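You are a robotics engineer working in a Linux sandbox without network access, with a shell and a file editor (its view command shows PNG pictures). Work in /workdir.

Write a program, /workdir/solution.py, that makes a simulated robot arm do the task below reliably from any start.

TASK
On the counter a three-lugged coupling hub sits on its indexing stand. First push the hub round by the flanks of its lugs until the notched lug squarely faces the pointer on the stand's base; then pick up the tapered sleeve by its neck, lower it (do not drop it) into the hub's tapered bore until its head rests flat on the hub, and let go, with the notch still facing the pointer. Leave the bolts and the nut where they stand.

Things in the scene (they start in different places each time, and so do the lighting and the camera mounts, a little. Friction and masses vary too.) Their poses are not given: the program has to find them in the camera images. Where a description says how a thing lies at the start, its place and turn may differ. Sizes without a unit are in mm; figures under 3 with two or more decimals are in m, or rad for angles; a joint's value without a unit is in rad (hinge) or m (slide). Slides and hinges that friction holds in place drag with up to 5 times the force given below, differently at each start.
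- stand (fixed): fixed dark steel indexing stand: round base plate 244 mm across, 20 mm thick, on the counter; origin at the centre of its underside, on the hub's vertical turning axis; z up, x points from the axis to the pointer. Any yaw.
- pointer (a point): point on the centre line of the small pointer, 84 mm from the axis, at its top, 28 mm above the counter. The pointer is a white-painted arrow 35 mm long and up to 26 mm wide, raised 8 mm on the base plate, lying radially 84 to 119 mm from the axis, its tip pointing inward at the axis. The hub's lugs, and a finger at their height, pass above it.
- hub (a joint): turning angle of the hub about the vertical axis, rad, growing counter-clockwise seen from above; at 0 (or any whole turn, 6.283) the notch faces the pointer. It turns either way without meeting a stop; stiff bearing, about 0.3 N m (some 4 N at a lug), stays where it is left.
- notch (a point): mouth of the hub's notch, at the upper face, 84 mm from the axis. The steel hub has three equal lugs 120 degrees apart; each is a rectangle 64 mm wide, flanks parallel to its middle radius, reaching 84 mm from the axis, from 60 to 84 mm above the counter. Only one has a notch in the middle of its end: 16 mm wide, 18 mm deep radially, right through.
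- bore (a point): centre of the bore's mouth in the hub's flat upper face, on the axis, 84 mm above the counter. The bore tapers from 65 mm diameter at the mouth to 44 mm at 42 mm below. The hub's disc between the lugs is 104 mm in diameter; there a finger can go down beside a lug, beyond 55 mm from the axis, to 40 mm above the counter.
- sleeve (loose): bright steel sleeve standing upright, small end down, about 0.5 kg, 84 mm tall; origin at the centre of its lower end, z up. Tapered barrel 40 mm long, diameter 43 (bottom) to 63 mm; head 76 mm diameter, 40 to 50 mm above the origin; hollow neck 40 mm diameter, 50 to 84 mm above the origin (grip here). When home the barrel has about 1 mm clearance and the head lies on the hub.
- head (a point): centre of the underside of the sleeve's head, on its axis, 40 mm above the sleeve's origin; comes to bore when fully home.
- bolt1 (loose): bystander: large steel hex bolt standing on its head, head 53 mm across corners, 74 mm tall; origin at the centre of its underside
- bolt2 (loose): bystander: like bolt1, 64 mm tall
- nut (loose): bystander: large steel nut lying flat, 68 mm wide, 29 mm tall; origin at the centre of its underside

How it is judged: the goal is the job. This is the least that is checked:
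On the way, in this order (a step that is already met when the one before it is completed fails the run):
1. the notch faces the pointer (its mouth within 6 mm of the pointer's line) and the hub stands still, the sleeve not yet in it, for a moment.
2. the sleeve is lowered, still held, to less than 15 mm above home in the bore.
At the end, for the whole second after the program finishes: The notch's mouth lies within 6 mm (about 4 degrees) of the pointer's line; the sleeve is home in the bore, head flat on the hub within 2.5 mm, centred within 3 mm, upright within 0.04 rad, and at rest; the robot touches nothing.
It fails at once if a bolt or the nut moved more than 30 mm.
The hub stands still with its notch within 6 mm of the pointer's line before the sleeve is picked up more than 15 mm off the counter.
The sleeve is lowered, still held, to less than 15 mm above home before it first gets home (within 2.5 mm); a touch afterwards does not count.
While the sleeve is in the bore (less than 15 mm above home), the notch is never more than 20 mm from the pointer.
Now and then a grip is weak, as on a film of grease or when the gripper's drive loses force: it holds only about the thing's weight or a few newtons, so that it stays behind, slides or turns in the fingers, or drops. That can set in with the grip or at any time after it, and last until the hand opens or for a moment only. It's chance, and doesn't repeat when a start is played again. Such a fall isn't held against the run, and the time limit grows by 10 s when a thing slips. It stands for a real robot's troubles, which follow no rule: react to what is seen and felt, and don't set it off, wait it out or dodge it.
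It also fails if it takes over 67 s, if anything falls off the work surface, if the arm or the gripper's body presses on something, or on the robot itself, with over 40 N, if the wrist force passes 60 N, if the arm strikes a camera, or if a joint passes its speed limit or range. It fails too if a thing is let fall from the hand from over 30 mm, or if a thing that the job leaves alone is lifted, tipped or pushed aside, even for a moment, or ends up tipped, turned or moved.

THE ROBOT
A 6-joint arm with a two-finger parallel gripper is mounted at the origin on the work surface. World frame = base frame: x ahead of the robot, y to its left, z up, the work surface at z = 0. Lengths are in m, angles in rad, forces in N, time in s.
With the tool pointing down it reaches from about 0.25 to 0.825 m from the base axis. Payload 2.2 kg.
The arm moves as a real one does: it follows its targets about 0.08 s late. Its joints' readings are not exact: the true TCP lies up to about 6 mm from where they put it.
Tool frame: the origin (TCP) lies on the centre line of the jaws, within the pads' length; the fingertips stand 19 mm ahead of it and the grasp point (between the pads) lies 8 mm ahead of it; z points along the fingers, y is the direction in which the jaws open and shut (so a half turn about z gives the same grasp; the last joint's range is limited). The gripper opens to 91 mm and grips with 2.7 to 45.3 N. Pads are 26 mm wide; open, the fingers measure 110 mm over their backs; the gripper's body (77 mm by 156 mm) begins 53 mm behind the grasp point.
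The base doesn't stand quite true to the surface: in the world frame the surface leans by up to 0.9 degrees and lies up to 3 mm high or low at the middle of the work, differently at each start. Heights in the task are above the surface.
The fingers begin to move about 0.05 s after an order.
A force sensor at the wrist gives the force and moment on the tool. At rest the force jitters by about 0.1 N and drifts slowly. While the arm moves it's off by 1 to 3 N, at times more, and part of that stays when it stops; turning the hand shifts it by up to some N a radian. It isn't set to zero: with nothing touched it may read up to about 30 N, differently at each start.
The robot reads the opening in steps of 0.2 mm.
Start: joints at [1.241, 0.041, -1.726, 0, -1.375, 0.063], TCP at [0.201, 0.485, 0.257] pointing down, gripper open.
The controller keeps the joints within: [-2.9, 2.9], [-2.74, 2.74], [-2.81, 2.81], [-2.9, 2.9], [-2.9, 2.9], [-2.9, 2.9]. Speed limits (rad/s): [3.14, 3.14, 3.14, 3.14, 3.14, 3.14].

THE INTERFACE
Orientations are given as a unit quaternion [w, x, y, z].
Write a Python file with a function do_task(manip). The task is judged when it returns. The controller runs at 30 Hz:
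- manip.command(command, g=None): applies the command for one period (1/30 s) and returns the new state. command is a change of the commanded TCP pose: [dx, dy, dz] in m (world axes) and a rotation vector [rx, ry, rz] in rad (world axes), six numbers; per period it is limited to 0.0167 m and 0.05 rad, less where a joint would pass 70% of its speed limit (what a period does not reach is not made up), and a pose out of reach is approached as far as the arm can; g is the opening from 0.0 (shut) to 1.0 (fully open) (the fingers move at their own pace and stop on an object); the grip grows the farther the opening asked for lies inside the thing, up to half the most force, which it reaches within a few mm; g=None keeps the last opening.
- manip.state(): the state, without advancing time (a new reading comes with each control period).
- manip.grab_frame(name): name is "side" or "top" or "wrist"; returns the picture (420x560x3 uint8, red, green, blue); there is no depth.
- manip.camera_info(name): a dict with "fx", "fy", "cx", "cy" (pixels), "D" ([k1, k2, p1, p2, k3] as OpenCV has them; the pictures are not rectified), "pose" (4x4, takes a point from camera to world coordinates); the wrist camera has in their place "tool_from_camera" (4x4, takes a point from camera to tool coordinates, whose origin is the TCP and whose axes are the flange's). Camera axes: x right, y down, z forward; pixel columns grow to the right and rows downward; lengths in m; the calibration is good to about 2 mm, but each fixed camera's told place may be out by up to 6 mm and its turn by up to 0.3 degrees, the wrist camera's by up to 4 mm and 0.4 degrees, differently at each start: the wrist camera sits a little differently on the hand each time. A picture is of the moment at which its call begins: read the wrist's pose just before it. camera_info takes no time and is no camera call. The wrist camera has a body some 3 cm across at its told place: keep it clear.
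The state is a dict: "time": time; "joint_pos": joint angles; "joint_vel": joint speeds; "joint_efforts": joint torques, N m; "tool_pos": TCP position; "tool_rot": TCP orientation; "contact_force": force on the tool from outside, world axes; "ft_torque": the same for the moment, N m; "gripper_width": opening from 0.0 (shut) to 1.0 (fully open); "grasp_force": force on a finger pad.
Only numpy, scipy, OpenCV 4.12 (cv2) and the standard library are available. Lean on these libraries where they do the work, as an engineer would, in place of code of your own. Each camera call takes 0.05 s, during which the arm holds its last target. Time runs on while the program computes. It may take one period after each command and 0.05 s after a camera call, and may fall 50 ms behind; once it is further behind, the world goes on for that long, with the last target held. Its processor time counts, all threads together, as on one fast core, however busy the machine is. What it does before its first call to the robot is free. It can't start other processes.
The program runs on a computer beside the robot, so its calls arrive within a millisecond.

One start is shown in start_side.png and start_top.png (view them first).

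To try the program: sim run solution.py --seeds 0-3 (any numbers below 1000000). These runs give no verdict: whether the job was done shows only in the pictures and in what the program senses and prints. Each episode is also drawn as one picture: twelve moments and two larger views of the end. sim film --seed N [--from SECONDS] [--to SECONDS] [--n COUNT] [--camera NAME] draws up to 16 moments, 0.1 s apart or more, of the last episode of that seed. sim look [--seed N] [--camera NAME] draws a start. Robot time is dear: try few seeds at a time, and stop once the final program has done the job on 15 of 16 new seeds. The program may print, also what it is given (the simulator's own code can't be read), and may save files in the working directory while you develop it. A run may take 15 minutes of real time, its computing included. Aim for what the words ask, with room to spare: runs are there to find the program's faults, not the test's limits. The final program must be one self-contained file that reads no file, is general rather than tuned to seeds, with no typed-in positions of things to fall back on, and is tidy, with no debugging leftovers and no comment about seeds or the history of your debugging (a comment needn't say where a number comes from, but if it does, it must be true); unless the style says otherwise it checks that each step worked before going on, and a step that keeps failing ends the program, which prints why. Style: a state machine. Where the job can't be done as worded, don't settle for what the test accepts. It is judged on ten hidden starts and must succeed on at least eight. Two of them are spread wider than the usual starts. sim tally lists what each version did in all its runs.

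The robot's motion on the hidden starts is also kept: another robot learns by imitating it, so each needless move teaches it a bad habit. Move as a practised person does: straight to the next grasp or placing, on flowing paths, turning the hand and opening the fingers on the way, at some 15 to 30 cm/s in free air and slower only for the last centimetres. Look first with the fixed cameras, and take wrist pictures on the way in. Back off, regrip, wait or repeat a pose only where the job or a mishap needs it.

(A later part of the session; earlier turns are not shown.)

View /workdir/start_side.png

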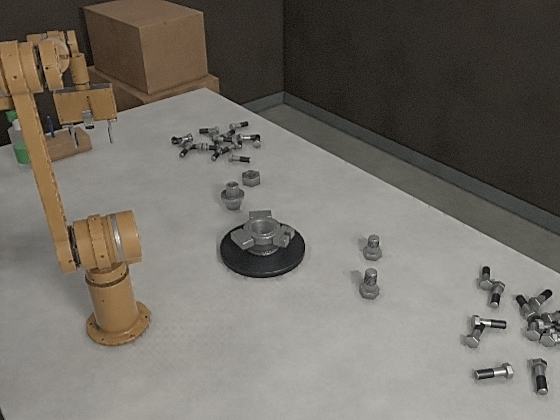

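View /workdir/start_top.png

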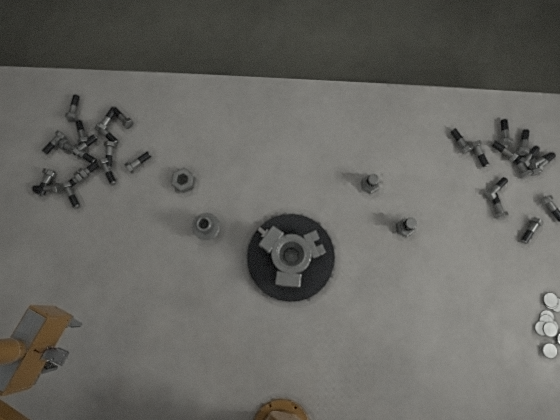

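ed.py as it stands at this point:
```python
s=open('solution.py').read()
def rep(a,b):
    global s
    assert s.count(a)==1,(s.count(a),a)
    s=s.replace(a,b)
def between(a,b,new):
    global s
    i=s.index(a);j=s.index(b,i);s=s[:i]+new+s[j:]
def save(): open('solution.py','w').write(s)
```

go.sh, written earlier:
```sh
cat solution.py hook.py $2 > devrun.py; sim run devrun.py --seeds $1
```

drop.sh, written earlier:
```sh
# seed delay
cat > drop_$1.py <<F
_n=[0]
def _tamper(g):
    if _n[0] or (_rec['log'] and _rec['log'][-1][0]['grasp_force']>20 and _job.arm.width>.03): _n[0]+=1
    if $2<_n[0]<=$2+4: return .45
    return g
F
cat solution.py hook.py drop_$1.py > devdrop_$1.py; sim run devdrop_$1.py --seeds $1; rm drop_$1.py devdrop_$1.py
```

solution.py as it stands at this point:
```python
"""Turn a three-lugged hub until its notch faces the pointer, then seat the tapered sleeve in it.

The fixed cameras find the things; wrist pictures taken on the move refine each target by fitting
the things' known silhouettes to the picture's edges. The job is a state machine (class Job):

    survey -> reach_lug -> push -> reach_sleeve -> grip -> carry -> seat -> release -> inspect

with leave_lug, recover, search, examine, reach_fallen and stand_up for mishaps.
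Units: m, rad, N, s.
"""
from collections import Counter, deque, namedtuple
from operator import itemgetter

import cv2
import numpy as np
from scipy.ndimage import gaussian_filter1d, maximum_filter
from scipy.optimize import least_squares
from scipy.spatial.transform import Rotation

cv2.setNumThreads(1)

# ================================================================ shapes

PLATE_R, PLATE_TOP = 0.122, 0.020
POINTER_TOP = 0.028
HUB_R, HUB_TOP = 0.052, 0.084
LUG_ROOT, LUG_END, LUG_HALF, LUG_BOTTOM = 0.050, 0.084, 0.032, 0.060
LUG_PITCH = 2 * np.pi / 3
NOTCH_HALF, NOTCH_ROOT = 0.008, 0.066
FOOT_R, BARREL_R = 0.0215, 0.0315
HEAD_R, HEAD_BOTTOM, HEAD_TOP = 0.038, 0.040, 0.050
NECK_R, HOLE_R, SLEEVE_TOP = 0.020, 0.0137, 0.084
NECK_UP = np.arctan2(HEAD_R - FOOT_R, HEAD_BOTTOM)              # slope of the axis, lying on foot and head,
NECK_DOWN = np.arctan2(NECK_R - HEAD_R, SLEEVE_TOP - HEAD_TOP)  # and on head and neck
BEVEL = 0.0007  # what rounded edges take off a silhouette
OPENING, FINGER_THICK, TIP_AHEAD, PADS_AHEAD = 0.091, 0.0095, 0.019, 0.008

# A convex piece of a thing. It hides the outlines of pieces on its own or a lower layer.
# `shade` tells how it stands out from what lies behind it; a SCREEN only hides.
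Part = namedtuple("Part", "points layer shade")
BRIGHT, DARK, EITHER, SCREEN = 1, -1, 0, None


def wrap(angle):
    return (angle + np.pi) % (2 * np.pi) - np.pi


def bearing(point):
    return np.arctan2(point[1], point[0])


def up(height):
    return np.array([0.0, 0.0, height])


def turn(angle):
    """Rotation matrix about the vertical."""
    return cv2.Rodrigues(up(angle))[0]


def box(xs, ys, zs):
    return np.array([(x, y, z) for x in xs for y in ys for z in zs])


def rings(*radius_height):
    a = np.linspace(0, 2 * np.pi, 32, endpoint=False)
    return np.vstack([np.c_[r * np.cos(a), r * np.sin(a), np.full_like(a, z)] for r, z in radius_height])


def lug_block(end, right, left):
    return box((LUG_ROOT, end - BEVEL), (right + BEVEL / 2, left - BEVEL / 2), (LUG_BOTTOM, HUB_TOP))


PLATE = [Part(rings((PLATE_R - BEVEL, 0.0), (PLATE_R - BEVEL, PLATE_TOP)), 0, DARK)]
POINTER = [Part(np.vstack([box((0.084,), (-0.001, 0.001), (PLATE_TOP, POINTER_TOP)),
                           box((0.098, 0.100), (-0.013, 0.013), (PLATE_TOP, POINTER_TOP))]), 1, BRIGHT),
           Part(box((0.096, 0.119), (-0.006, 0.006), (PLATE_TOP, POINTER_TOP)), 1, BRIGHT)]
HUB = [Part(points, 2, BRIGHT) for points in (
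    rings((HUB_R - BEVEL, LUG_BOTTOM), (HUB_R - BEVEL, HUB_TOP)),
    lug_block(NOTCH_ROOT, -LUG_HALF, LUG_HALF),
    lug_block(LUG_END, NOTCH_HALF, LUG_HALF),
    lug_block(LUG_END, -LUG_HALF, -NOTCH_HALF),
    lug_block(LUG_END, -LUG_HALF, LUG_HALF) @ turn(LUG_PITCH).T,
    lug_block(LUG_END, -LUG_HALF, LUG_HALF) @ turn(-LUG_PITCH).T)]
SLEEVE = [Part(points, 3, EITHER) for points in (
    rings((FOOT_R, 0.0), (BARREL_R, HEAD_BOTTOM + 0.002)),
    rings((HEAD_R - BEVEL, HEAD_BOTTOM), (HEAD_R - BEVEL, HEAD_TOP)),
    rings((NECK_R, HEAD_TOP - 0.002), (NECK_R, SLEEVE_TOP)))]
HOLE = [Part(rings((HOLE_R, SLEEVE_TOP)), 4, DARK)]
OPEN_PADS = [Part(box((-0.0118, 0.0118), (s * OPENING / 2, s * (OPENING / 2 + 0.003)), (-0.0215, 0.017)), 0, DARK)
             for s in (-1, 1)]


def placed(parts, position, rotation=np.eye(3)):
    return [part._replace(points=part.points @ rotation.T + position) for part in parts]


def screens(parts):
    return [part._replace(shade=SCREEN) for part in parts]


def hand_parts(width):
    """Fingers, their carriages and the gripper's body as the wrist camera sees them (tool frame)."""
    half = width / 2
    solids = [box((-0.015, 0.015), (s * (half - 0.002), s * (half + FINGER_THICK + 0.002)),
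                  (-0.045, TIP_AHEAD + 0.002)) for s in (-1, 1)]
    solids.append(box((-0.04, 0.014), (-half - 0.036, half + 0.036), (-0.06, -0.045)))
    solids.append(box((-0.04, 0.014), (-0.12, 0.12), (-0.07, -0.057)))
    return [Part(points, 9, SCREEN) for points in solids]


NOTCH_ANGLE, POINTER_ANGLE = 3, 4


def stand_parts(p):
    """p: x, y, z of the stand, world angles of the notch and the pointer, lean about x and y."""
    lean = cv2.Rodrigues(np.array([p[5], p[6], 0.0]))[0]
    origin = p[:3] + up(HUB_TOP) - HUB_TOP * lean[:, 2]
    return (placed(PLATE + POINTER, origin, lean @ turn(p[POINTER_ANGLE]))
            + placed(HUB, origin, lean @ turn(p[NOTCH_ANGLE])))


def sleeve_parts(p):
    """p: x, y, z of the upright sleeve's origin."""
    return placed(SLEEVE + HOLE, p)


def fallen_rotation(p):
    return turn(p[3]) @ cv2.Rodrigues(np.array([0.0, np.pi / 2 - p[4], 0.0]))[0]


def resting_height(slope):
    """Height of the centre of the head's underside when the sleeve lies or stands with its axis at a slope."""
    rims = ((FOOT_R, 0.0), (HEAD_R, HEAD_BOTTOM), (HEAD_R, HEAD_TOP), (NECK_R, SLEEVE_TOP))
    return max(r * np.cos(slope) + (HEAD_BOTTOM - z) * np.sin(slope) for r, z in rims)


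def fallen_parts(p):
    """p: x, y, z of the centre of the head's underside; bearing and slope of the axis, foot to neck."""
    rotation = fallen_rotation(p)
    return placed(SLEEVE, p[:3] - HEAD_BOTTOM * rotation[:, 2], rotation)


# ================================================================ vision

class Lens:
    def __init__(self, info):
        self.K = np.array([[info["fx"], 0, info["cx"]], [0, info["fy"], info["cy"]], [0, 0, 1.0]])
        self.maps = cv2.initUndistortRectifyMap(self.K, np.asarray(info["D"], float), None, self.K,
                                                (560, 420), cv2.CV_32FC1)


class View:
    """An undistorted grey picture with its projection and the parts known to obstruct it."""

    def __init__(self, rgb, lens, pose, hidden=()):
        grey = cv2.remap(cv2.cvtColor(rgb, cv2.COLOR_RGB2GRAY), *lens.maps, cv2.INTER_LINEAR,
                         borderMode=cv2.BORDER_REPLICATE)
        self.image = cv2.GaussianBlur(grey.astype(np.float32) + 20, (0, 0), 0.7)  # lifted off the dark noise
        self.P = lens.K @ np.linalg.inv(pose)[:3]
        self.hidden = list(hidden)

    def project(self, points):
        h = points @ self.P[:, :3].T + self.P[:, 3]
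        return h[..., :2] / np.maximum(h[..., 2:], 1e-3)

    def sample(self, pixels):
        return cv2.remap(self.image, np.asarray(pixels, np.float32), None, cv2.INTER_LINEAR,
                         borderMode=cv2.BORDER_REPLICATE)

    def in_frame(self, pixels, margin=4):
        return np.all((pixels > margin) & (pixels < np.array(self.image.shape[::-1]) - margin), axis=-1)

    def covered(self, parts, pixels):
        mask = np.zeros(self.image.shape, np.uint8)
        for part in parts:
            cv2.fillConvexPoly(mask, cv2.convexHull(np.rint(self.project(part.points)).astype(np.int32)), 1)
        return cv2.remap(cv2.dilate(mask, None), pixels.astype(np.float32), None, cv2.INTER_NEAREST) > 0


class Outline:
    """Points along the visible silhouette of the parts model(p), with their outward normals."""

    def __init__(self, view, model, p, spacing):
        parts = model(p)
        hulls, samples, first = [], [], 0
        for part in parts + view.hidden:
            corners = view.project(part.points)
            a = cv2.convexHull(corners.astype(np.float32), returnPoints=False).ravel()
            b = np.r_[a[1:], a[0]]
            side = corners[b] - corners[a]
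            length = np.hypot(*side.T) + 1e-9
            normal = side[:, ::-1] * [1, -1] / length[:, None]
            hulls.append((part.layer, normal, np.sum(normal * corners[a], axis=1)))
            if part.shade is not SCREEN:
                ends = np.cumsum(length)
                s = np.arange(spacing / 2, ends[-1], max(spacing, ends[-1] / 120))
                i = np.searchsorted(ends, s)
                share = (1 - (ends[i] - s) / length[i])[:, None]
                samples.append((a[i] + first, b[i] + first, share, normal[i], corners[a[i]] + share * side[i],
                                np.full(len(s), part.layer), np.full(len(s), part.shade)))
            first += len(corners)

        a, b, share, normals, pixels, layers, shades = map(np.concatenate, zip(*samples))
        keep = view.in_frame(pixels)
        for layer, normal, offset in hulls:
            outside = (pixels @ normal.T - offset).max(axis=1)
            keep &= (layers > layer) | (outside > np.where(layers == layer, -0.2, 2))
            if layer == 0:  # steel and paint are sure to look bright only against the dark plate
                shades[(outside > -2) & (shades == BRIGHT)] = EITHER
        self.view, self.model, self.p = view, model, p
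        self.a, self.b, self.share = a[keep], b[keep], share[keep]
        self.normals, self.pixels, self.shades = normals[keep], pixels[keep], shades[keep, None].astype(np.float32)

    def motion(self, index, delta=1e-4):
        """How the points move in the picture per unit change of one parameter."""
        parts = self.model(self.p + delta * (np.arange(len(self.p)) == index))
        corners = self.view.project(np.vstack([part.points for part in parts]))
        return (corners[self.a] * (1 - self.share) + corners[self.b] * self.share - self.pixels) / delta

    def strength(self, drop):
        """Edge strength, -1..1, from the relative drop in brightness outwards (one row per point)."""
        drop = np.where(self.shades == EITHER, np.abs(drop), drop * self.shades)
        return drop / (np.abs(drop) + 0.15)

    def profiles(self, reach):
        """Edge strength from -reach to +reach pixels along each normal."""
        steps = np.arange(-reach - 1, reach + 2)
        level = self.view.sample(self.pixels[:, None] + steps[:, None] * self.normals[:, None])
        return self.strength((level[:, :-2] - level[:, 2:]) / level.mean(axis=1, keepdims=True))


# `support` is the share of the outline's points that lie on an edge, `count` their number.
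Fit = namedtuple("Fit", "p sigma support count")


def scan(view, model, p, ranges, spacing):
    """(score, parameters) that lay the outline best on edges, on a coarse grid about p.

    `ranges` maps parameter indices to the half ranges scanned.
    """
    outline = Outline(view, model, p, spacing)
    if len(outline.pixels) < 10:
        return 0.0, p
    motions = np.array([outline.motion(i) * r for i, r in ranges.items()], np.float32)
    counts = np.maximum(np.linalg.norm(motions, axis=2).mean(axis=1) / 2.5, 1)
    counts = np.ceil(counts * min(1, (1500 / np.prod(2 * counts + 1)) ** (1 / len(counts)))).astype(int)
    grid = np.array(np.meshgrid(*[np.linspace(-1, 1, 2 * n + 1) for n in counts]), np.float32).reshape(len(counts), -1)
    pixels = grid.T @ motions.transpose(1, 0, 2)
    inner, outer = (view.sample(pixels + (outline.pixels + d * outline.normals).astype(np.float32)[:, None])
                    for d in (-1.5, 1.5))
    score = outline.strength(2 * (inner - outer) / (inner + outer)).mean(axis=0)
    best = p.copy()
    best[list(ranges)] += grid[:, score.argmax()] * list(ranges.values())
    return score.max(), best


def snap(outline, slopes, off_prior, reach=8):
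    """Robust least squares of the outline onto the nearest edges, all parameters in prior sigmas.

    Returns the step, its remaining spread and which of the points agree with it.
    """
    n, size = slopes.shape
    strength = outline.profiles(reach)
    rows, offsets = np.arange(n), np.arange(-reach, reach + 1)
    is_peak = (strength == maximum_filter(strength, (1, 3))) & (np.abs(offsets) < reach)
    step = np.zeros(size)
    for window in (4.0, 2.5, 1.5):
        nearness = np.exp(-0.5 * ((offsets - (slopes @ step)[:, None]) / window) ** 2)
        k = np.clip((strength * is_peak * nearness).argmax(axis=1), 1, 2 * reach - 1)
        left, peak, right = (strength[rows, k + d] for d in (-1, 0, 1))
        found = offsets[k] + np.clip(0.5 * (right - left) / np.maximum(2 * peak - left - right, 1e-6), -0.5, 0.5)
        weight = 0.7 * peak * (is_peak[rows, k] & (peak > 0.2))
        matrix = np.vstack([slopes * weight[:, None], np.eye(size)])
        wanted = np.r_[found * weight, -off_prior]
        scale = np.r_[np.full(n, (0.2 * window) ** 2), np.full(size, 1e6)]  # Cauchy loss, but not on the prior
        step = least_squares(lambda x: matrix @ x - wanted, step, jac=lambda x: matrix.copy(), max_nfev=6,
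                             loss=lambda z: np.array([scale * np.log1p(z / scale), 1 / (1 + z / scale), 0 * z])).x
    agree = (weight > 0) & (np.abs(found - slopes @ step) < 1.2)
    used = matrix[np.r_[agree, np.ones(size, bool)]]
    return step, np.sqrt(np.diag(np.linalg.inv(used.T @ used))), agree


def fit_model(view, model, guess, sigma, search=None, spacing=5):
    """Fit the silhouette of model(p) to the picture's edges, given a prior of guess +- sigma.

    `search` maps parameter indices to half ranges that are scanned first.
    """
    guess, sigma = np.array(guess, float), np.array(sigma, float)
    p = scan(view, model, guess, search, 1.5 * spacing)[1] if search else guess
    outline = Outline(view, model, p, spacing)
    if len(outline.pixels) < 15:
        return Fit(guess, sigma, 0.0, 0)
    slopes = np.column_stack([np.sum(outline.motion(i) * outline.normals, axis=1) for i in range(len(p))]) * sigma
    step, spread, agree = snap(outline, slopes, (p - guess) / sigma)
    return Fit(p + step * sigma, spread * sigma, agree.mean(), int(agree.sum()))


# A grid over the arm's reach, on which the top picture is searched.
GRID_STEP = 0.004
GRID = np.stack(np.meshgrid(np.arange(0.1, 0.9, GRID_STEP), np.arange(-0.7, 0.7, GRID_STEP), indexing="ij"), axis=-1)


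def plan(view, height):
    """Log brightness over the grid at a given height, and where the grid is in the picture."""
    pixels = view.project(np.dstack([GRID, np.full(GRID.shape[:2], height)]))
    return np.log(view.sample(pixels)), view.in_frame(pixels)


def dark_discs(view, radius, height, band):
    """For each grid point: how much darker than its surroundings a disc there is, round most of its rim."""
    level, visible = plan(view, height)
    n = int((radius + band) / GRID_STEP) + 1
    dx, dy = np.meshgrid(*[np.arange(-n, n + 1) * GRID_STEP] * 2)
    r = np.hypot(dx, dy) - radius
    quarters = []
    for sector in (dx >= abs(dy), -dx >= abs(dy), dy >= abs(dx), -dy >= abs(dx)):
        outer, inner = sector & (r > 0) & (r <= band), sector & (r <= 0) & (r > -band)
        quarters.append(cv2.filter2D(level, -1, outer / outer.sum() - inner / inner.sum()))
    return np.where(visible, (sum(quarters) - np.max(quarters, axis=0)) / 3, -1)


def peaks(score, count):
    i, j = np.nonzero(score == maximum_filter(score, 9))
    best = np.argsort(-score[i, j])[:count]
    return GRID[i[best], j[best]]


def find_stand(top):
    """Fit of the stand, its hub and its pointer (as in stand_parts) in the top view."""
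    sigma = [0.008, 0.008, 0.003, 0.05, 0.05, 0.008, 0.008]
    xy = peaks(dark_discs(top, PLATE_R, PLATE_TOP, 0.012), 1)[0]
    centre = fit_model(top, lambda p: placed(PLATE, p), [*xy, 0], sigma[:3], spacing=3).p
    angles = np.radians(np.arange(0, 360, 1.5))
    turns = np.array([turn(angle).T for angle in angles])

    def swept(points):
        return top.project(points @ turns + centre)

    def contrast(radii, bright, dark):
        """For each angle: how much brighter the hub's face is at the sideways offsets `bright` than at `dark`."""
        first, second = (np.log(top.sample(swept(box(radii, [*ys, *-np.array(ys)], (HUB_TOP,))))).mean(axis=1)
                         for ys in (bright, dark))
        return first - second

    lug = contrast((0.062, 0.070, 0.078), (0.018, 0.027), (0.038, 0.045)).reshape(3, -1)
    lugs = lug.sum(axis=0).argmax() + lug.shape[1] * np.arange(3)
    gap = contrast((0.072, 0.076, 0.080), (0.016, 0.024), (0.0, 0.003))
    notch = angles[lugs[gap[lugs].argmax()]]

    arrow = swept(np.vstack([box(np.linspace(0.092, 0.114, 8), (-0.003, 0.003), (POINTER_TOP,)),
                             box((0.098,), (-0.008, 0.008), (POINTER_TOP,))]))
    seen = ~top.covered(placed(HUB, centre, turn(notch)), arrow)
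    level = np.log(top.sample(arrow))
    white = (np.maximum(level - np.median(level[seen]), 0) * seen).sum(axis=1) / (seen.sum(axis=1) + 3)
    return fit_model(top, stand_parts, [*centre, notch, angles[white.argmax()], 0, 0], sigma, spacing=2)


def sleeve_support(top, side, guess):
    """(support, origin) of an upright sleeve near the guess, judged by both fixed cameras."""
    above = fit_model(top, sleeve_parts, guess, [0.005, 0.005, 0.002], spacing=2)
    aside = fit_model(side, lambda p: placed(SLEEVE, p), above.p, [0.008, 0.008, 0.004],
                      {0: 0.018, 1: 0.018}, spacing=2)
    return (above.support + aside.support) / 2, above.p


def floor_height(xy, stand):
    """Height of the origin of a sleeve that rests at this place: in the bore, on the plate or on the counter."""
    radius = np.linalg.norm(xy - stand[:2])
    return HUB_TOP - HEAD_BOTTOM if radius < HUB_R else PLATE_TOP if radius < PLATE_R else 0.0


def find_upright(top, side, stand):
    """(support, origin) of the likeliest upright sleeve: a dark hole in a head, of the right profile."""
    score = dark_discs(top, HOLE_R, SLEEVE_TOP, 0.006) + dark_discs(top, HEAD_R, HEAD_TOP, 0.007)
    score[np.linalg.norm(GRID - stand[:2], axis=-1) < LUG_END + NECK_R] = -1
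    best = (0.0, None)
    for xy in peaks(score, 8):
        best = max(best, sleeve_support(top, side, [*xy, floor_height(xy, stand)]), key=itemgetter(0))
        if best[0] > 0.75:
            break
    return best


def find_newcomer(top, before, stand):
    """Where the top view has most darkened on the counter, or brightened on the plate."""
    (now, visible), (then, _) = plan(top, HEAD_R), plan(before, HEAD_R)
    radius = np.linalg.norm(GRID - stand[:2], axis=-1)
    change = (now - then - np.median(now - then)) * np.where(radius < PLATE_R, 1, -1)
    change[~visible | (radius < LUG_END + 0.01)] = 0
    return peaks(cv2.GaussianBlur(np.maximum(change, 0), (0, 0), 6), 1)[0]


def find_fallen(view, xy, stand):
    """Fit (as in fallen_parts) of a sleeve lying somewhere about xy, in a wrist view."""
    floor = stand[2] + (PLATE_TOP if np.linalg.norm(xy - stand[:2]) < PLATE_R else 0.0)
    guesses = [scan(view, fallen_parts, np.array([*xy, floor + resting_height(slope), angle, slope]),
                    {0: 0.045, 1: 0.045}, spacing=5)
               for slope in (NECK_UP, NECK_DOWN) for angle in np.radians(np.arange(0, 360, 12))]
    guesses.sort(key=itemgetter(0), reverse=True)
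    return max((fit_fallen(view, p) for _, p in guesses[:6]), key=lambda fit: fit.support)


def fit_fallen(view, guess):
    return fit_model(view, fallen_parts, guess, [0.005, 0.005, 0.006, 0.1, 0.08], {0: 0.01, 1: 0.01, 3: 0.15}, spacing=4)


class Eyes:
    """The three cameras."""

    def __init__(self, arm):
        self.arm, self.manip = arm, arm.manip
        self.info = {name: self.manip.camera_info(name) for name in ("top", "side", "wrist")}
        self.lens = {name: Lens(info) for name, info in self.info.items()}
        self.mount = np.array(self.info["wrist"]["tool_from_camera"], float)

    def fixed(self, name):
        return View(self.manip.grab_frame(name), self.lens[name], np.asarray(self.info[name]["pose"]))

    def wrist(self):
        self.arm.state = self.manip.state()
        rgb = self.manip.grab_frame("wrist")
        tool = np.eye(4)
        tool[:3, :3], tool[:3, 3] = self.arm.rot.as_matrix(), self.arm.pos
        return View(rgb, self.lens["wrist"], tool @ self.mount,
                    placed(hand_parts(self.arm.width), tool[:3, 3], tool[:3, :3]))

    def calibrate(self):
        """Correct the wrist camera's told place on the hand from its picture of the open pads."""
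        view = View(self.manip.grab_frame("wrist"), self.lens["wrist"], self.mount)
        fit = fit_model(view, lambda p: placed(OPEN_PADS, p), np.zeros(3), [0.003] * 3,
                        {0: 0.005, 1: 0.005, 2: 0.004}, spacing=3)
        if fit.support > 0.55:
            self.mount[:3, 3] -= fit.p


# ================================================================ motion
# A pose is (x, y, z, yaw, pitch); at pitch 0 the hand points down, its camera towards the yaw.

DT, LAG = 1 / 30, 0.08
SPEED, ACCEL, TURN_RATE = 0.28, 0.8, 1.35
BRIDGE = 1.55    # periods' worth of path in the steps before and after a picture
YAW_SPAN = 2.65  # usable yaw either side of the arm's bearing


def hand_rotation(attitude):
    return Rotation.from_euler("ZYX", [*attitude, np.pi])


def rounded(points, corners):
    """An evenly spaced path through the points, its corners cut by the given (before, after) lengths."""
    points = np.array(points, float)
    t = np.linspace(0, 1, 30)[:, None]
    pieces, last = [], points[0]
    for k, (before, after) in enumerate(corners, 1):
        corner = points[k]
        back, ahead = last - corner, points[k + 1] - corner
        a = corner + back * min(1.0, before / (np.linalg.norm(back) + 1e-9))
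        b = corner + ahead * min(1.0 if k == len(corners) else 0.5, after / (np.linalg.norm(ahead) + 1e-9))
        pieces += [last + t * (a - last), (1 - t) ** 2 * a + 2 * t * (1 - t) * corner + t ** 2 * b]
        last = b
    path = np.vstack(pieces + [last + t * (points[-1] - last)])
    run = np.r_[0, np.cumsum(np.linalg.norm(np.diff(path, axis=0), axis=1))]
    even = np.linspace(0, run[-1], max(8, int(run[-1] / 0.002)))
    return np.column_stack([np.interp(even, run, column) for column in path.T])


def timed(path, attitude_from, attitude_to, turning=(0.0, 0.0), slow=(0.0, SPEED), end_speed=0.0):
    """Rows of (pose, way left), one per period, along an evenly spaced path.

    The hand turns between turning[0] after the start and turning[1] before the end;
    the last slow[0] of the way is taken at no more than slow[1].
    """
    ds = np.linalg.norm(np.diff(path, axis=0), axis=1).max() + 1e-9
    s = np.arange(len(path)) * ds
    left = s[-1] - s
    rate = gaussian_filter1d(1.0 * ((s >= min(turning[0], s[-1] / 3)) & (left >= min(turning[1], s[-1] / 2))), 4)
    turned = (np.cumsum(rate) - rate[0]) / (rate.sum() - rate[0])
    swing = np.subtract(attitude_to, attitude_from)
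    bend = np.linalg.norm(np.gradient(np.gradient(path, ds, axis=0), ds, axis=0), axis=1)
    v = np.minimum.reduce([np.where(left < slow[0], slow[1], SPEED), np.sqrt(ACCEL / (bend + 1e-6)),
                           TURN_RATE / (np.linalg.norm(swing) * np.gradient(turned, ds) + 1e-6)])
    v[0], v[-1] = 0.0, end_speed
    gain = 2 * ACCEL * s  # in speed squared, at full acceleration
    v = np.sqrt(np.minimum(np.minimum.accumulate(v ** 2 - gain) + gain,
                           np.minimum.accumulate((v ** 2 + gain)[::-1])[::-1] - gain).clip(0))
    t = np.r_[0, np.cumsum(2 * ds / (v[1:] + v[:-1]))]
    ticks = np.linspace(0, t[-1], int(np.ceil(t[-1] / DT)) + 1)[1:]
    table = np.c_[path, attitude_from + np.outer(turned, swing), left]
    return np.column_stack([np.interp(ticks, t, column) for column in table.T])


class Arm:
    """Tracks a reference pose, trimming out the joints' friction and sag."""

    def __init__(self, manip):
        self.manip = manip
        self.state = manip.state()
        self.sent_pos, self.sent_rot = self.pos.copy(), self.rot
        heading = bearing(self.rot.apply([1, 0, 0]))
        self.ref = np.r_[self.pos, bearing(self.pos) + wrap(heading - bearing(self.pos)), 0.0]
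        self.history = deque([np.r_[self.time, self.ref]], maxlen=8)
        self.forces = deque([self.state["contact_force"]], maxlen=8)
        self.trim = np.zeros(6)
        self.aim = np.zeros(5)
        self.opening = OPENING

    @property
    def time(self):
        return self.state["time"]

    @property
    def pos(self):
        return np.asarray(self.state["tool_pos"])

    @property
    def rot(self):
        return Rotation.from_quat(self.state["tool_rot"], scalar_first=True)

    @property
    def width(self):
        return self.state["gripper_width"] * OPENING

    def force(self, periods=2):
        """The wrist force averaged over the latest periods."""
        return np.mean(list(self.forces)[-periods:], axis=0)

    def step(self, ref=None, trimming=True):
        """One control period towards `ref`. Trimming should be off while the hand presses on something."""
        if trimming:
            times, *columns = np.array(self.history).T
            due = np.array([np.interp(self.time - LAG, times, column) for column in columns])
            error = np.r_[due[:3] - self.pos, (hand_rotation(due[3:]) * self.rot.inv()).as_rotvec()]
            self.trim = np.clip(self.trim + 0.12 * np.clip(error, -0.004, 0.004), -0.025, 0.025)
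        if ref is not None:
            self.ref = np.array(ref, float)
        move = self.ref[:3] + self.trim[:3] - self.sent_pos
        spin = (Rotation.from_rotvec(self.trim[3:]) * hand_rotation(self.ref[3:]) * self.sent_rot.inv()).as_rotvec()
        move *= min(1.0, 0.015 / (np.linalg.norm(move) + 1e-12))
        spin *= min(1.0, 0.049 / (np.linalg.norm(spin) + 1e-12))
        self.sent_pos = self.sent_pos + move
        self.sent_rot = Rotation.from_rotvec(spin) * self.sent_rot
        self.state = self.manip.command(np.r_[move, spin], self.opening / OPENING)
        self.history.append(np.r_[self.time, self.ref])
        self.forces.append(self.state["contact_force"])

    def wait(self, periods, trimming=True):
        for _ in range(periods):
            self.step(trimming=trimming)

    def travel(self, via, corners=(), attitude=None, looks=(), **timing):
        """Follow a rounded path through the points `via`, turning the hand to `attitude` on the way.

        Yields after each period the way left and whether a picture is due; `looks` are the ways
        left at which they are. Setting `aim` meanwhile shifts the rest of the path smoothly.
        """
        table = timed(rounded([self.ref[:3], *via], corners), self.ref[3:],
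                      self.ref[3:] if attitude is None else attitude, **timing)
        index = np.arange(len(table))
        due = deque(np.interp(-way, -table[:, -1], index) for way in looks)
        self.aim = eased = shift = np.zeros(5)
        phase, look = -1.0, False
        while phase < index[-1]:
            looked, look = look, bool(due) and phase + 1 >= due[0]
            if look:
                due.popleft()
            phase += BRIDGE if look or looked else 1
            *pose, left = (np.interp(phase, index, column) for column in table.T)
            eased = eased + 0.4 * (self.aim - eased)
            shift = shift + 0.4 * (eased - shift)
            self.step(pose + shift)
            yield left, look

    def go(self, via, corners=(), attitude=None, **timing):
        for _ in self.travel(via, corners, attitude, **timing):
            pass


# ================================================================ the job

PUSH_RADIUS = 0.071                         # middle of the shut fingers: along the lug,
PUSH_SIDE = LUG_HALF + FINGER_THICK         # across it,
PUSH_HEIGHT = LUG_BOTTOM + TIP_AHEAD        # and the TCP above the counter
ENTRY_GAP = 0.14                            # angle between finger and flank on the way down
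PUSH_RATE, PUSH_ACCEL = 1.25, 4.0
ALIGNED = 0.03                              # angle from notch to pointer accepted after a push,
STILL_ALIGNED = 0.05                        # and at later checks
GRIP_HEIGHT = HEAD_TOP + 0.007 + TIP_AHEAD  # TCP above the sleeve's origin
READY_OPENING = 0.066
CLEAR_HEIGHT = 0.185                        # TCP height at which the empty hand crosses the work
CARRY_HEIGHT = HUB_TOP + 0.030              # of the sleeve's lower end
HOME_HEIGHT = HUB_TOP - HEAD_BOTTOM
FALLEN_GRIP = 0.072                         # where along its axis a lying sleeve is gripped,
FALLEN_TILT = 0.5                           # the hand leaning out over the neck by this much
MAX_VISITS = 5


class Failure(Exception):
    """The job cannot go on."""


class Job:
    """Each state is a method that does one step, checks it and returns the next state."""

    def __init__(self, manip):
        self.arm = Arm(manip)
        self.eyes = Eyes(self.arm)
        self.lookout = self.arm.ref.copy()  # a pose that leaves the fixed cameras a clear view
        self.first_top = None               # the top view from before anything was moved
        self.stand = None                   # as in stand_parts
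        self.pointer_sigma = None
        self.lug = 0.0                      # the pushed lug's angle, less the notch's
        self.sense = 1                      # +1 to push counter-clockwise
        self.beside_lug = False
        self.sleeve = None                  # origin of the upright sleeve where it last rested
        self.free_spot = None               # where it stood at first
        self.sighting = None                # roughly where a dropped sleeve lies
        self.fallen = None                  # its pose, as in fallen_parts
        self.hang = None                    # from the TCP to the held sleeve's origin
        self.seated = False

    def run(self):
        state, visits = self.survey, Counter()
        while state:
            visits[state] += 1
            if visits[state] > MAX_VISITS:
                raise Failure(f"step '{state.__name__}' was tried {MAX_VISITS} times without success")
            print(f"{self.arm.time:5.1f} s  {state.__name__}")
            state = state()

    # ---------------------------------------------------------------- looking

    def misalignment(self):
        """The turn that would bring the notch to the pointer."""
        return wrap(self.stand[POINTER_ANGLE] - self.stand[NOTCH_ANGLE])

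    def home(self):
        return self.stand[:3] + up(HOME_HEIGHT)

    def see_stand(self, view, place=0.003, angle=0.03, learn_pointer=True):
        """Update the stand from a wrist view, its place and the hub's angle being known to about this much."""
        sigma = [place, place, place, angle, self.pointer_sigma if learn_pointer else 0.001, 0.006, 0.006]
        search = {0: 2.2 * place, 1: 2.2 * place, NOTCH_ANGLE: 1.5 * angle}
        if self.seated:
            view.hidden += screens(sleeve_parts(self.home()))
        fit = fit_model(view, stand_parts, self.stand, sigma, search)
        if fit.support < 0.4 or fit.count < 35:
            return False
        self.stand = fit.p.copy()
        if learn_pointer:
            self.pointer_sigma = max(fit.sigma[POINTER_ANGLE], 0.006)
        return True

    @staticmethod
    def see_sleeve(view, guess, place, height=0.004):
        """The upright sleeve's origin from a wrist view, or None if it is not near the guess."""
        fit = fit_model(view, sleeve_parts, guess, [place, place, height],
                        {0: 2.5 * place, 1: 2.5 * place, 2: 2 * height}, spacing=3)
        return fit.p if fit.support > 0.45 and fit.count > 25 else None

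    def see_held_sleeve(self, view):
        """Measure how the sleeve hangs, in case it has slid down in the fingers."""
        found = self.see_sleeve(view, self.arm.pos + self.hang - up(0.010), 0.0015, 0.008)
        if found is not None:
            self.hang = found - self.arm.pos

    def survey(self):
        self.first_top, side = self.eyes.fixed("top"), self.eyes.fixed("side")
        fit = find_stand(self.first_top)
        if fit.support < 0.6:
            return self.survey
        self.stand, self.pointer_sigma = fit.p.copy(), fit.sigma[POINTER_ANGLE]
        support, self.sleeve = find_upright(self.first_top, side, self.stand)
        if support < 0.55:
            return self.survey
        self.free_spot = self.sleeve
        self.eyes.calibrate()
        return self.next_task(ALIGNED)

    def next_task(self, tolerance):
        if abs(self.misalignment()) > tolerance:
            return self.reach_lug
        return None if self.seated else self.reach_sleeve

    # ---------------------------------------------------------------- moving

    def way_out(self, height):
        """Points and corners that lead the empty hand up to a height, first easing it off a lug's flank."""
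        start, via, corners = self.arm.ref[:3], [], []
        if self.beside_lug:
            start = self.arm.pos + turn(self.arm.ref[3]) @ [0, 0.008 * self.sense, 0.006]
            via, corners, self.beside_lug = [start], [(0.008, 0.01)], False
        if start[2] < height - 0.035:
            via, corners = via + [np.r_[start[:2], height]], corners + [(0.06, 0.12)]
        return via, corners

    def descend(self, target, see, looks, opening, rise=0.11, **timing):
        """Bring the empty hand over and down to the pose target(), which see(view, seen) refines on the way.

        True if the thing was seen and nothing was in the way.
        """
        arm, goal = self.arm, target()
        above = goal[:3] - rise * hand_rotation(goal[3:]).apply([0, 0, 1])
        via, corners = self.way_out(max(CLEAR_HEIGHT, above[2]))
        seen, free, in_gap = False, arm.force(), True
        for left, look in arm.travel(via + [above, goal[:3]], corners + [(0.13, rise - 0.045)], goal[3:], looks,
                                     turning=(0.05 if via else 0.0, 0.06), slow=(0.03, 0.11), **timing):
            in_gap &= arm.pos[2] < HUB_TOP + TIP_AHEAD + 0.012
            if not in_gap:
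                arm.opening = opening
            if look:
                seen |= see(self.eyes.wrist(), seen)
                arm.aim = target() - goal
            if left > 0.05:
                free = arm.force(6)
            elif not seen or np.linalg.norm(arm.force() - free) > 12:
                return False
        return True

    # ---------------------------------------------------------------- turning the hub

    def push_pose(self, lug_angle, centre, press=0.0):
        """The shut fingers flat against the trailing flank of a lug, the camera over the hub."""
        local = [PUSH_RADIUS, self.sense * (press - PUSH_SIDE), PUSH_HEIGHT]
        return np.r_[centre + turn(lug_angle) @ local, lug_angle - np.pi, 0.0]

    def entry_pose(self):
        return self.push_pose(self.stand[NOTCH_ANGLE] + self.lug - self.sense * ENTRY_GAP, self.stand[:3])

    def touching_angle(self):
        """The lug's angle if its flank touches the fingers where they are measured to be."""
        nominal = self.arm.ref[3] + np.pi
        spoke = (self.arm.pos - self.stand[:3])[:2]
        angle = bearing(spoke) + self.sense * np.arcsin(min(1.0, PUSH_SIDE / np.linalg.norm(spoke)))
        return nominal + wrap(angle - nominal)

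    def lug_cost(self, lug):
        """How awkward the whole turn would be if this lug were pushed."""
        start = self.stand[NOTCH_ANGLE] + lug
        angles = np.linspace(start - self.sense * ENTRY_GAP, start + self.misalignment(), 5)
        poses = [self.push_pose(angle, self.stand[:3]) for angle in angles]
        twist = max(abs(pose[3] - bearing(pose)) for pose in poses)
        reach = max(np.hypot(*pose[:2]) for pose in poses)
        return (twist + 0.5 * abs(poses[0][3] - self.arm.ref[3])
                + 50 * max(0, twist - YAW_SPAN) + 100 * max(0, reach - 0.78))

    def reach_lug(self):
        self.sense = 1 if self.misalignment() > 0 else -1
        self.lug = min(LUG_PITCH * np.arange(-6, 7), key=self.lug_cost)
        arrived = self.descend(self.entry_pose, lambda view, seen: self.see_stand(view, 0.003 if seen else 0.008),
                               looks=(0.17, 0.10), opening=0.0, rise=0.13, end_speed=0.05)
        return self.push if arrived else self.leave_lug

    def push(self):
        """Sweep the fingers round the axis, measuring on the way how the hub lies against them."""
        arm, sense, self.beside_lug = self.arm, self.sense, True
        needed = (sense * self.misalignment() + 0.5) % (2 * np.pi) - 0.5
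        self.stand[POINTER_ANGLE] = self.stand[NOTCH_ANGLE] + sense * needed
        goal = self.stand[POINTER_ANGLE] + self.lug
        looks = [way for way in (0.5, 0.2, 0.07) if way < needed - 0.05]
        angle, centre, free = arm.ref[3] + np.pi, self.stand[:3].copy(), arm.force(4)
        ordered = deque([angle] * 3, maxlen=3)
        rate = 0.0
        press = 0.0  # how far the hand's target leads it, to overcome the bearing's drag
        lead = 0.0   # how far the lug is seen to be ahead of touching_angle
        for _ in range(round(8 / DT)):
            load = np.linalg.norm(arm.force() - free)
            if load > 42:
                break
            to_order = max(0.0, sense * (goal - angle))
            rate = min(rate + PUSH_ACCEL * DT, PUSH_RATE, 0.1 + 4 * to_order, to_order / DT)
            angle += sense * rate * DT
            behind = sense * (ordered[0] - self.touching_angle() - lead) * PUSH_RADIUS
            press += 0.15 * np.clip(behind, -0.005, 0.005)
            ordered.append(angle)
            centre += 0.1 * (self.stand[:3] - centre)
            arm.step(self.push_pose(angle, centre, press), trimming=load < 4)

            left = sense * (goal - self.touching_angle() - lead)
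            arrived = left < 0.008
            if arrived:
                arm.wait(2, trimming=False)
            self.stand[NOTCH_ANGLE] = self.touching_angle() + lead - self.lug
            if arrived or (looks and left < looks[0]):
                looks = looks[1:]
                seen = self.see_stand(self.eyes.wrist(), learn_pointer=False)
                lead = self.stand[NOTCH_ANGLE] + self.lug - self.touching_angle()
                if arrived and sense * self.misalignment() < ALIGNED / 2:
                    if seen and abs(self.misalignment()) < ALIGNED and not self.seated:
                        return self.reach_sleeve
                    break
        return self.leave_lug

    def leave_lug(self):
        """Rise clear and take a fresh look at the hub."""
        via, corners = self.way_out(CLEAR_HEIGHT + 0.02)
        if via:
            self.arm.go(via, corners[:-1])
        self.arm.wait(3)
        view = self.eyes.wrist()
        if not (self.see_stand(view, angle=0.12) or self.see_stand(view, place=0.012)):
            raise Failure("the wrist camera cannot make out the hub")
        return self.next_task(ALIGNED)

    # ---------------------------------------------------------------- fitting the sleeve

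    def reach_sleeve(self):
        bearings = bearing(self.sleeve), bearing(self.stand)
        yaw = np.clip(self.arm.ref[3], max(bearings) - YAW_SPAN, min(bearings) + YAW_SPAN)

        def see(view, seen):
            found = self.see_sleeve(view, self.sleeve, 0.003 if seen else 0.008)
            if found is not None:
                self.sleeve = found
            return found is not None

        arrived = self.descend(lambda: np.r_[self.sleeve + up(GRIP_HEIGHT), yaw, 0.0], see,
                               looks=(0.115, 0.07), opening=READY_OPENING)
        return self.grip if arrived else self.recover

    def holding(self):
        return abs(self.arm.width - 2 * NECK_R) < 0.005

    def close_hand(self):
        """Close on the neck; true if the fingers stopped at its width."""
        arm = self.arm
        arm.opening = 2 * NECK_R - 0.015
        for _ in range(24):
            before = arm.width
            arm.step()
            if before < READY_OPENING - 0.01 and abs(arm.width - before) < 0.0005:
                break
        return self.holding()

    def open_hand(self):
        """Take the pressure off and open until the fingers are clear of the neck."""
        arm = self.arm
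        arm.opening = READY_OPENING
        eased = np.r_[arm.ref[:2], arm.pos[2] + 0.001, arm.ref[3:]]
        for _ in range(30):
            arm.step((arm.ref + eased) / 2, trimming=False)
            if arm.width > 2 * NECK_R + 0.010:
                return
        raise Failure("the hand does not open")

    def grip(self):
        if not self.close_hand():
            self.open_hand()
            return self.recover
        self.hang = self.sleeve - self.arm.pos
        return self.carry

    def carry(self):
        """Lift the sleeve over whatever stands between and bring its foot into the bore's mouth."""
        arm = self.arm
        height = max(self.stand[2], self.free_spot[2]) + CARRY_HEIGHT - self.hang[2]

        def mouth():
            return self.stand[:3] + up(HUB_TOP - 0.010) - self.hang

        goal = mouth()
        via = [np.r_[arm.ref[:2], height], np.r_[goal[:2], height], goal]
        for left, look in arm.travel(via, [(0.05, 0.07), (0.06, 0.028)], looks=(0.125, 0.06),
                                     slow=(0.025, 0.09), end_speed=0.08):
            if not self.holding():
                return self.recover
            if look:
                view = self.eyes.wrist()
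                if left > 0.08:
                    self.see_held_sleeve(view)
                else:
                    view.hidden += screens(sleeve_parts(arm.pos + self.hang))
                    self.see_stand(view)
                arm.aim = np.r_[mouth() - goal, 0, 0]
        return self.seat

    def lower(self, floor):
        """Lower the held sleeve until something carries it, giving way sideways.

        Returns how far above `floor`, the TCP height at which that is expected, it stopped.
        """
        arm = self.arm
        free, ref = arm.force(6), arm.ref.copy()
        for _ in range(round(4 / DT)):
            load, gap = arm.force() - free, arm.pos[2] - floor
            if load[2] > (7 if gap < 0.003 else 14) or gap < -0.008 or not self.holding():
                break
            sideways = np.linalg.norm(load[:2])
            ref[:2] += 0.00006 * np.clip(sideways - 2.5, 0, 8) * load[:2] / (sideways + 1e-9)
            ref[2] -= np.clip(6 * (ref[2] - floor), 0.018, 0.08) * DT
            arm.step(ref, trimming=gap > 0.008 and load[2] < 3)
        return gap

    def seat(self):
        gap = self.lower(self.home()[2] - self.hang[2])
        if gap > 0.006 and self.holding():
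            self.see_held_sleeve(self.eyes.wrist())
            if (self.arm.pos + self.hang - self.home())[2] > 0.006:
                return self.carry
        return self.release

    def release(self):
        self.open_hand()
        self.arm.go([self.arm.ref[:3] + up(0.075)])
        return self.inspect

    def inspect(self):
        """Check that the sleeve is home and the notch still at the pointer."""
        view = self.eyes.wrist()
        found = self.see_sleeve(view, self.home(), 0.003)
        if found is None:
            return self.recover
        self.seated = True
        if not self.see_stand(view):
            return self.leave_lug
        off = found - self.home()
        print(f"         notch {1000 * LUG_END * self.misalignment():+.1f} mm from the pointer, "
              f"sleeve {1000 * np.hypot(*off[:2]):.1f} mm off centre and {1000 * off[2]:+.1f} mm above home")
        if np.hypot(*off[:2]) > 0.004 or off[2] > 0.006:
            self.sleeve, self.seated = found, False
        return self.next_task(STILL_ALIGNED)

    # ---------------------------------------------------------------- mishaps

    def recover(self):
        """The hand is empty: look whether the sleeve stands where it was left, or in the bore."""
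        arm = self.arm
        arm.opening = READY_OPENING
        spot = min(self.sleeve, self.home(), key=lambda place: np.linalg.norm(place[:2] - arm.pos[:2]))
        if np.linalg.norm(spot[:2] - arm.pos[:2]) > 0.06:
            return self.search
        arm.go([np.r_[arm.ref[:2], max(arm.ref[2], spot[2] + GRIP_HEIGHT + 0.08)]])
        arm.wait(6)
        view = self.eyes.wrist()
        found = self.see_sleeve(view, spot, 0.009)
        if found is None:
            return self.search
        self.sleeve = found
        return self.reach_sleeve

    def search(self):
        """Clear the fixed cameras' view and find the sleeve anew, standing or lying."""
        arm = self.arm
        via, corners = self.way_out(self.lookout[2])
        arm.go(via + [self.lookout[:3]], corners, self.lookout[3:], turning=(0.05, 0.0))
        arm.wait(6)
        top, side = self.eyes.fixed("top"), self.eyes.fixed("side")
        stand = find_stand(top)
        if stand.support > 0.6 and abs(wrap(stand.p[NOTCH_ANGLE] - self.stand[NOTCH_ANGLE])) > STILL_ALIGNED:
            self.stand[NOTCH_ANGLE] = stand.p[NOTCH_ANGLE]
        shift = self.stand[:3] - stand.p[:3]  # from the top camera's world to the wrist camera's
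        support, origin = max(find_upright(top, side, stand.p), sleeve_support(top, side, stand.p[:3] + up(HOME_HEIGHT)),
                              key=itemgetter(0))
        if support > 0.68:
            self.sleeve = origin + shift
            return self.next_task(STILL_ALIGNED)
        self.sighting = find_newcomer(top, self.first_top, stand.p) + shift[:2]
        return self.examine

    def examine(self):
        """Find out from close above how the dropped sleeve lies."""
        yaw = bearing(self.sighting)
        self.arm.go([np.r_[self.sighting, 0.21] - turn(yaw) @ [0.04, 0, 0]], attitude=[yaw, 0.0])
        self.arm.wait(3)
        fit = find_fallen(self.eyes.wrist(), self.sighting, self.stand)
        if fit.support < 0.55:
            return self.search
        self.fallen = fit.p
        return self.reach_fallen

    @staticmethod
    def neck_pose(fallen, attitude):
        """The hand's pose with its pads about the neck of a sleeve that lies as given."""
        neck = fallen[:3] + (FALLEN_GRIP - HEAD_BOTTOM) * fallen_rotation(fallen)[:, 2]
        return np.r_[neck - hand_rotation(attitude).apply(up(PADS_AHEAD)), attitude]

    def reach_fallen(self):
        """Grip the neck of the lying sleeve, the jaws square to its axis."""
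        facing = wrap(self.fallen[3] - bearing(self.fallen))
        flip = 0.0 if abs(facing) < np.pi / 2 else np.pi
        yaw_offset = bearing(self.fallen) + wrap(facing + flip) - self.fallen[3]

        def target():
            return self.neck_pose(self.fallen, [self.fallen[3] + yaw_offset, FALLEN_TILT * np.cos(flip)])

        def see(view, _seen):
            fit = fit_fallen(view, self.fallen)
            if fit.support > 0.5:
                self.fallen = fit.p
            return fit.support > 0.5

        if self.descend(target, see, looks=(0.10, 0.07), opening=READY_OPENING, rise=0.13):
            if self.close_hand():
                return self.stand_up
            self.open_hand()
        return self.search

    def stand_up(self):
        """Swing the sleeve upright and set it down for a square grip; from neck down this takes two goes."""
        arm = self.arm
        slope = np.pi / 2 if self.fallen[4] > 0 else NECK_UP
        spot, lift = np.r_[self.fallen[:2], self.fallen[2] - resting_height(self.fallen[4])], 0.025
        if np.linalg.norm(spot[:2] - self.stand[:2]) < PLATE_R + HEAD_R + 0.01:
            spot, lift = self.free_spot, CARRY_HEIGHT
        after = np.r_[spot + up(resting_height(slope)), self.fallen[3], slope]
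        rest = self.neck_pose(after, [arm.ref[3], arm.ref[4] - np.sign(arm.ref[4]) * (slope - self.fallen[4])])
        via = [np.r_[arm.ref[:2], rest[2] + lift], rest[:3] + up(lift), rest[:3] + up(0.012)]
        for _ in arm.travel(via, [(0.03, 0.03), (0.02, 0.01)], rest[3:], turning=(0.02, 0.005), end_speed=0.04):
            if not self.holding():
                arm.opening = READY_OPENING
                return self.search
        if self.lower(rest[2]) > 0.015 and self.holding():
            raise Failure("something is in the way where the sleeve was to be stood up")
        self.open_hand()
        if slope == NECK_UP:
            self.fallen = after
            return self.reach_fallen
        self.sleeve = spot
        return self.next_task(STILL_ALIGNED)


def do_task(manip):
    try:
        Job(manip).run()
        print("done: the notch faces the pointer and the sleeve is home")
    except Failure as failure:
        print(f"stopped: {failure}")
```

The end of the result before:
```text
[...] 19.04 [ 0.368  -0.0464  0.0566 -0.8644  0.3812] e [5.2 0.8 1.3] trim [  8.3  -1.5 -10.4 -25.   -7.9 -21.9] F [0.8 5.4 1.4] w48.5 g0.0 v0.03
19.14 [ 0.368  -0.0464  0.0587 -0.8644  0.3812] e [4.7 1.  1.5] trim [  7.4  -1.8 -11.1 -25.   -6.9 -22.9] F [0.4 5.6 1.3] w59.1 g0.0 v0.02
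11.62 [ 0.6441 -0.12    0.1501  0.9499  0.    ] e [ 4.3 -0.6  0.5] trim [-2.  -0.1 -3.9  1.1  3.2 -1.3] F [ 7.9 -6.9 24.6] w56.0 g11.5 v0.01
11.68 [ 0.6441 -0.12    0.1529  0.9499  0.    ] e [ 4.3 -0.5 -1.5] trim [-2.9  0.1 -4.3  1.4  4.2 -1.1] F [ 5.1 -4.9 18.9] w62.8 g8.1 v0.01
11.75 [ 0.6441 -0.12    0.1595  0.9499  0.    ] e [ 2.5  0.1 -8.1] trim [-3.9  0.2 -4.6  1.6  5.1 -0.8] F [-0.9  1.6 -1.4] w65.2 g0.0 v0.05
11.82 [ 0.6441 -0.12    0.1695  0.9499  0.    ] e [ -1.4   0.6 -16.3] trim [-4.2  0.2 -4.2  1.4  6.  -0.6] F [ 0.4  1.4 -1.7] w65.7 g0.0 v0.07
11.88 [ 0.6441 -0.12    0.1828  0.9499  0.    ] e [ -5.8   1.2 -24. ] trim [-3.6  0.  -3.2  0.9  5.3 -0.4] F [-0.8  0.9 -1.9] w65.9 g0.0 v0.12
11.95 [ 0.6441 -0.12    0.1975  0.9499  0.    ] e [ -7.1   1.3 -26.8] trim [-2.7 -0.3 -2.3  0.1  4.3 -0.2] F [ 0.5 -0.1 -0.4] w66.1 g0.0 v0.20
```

```bash
cd /workdir; python3 - <<'E'
from ed import *
rep("TURN_RATE / (np.linalg.norm(swing) * np.gradient","TURN_RATE / (np.linalg.norm(swing * [1, PITCH_EFFORT]) * np.gradient")
rep("BRIDGE = 1.55    #","PITCH_EFFORT = 2.2  # tilting the hand swings the whole forearm, so it is done slower\nBRIDGE = 1.55       #")
rep("YAW_SPAN = 2.65  #","YAW_SPAN = 2.65     #")
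rep("np.clip(error, -0.004, 0.004), -0.025, 0.025)","np.clip(error, -0.006, 0.006), -0.04, 0.04)")
between("    def push_pose","    def entry_pose",'''    def push_pose(self, lug_angle, centre, offset=0.0):
        """The shut fingers flat against the trailing flank of a lug, the camera over the hub."""
        local = np.array([PUSH_RADIUS, -self.sense * PUSH_SIDE, PUSH_HEIGHT]) + offset
        return np.r_[centre + turn(lug_angle) @ local, lug_angle - np.pi, 0.0]

''')
rep('''        press = 0.0  # how far the hand's target leads it, to overcome the bearing's drag
        lead = 0.0   # how far the lug is seen to be ahead of touching_angle
''','''        lead = 0.0          # how far the lug is seen to be ahead of touching_angle
        press = 0.0         # how far the hand's target leads it, to overcome the bearing's drag
        give = np.zeros(3)  # how far the target yields to rubbing along the flank (lug axes)
''')
rep('''            load = np.linalg.norm(arm.force() - free)
            if load > 42:
''','''            load = (arm.force() - free) @ turn(angle)
            if np.linalg.norm(load) > 42:
''')
rep('''            arm.step(self.push_pose(angle, centre, press), trimming=load < 4)
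''','''            give = np.clip(0.98 * give + 0.0001 * (load - np.clip(load, -3, 3)), -0.008, 0.008) * [1, 0, 1]
            arm.step(self.push_pose(angle, centre, give + [0, sense * press, 0]), trimming=np.linalg.norm(load) < 4)
''')
rep("return abs(self.arm.width - 2 * NECK_R) < 0.005","return -0.003 < self.arm.width - 2 * NECK_R < 0.004")
rep("arm.opening = 2 * NECK_R - 0.015","arm.opening = 2 * NECK_R - 0.010")
rep('''        eased = np.r_[arm.ref[:2], arm.pos[2] + 0.001, arm.ref[3:]]
        for _ in range(30):
            arm.step((arm.ref + eased) / 2, trimming=False)''','''        eased = np.r_[arm.ref[:2], max(arm.ref[2], arm.pos[2] - arm.trim[2]), arm.ref[3:]]
        for _ in range(30):
            arm.step(eased, trimming=False)''')
rep("slow=(0.025, 0.09), end_speed=0.08)","slow=(0.02, 0.07), end_speed=0.06)")
rep("0.018, 0.08) * DT","0.018, 0.06) * DT")
rep('''        if gap > 0.006 and self.holding():
''','''        if not self.holding():
            return self.recover
        if gap > 0.006:
''')
rep('''        if not self.close_hand():
            self.open_hand()
            return self.recover
''','''        if not self.close_hand():
            return self.recover
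''')
rep('''        arm.opening = READY_OPENING
        spot = min''','''        self.open_hand()
        spot = min''')
rep('''                arm.opening = READY_OPENING
                return self.search''','''                self.open_hand()
                return self.search''')
rep('"""The hand is empty: look whether','"""The grip failed: look whether')
save()
E
cat > off.py <<'E'
_J3=Job
class Job(_J3):
    def see_stand(self,view,*a,**k):
        r=super().see_stand(view,*a,**k)
        if r and self.holding(): self.stand[:2]+=[.0035,-.004]
        return r
E
sh go.sh 9 off.py & sh drop.sh 10 39 & sh drop.sh 11 38 & wait
```

```text
seed 9: ran (13.4 s)
  peaks (forces smoothed over 0.04 s; joint_speed as a share of its limit): {'wrist_N': 25.44, 'joint_speed': 0.47}
  printed:
      0.0 s  survey
      0.0 s  reach_lug
      3.1 s  push
      5.9 s  reach_sleeve
      8.2 s  grip
      8.6 s  carry
     10.5 s  seat
     11.1 s  release
     11.9 s  inspect
             notch -0.5 mm from the pointer, sleeve 1.6 mm off centre and +0.6 mm above home
    done: the notch faces the pointer and the sleeve is home
    rec 17075048
seed 10: ran (17.5 s, 0.05 s of it while the program computed)
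  peaks (forces smoothed over 0.04 s; joint_speed as a share of its limit): {'wrist_N': 19.21, 'joint_speed': 0.46}
  printed:
      0.0 s  survey
      0.0 s  reach_lug
      3.8 s  push
      7.2 s  reach_sleeve
      9.1 s  grip
      9.4 s  carry
     11.2 s  seat
     11.2 s  recover
     12.1 s  reach_sleeve
     13.2 s  grip
     13.6 s  carry
     14.7 s  seat
     15.2 s  release
     16.1 s  inspect
             notch -0.4 mm from the pointer, sleeve 1.3 mm off centre and +1.7 mm above home
    done: the notch faces the pointer and the sleeve is home
    rec 17079562
seed 9 drawn, picture: /workdir/pics/film_29_9.png
1 run
seed 10 drawn, picture: /workdir/pics/film_27_10.png
1 run
seed 11: ran (21.85 s, 0.12 s of it while the program computed)
  peaks (forces smoothed over 0.04 s; joint_speed as a share of its limit): {'wrist_N': 11.04, 'joint_speed': 0.41}
  printed:
      0.0 s  survey
      0.0 s  reach_lug
      3.8 s  push
      5.9 s  reach_sleeve
      9.0 s  grip
      9.3 s  carry
     11.0 s  recover
     11.2 s  search
     13.9 s  reach_sleeve
     16.7 s  grip
     17.1 s  carry
     19.0 s  seat
     19.6 s  release
     20.4 s  inspect
             notch +0.6 mm from the pointer, sleeve 1.8 mm off centre and -2.6 mm above home
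    done: the notch faces the pointer and the sleeve is home
    rec 17092007
seed 11 drawn, picture: /workdir/pics/film_28_11.png
1 run
```

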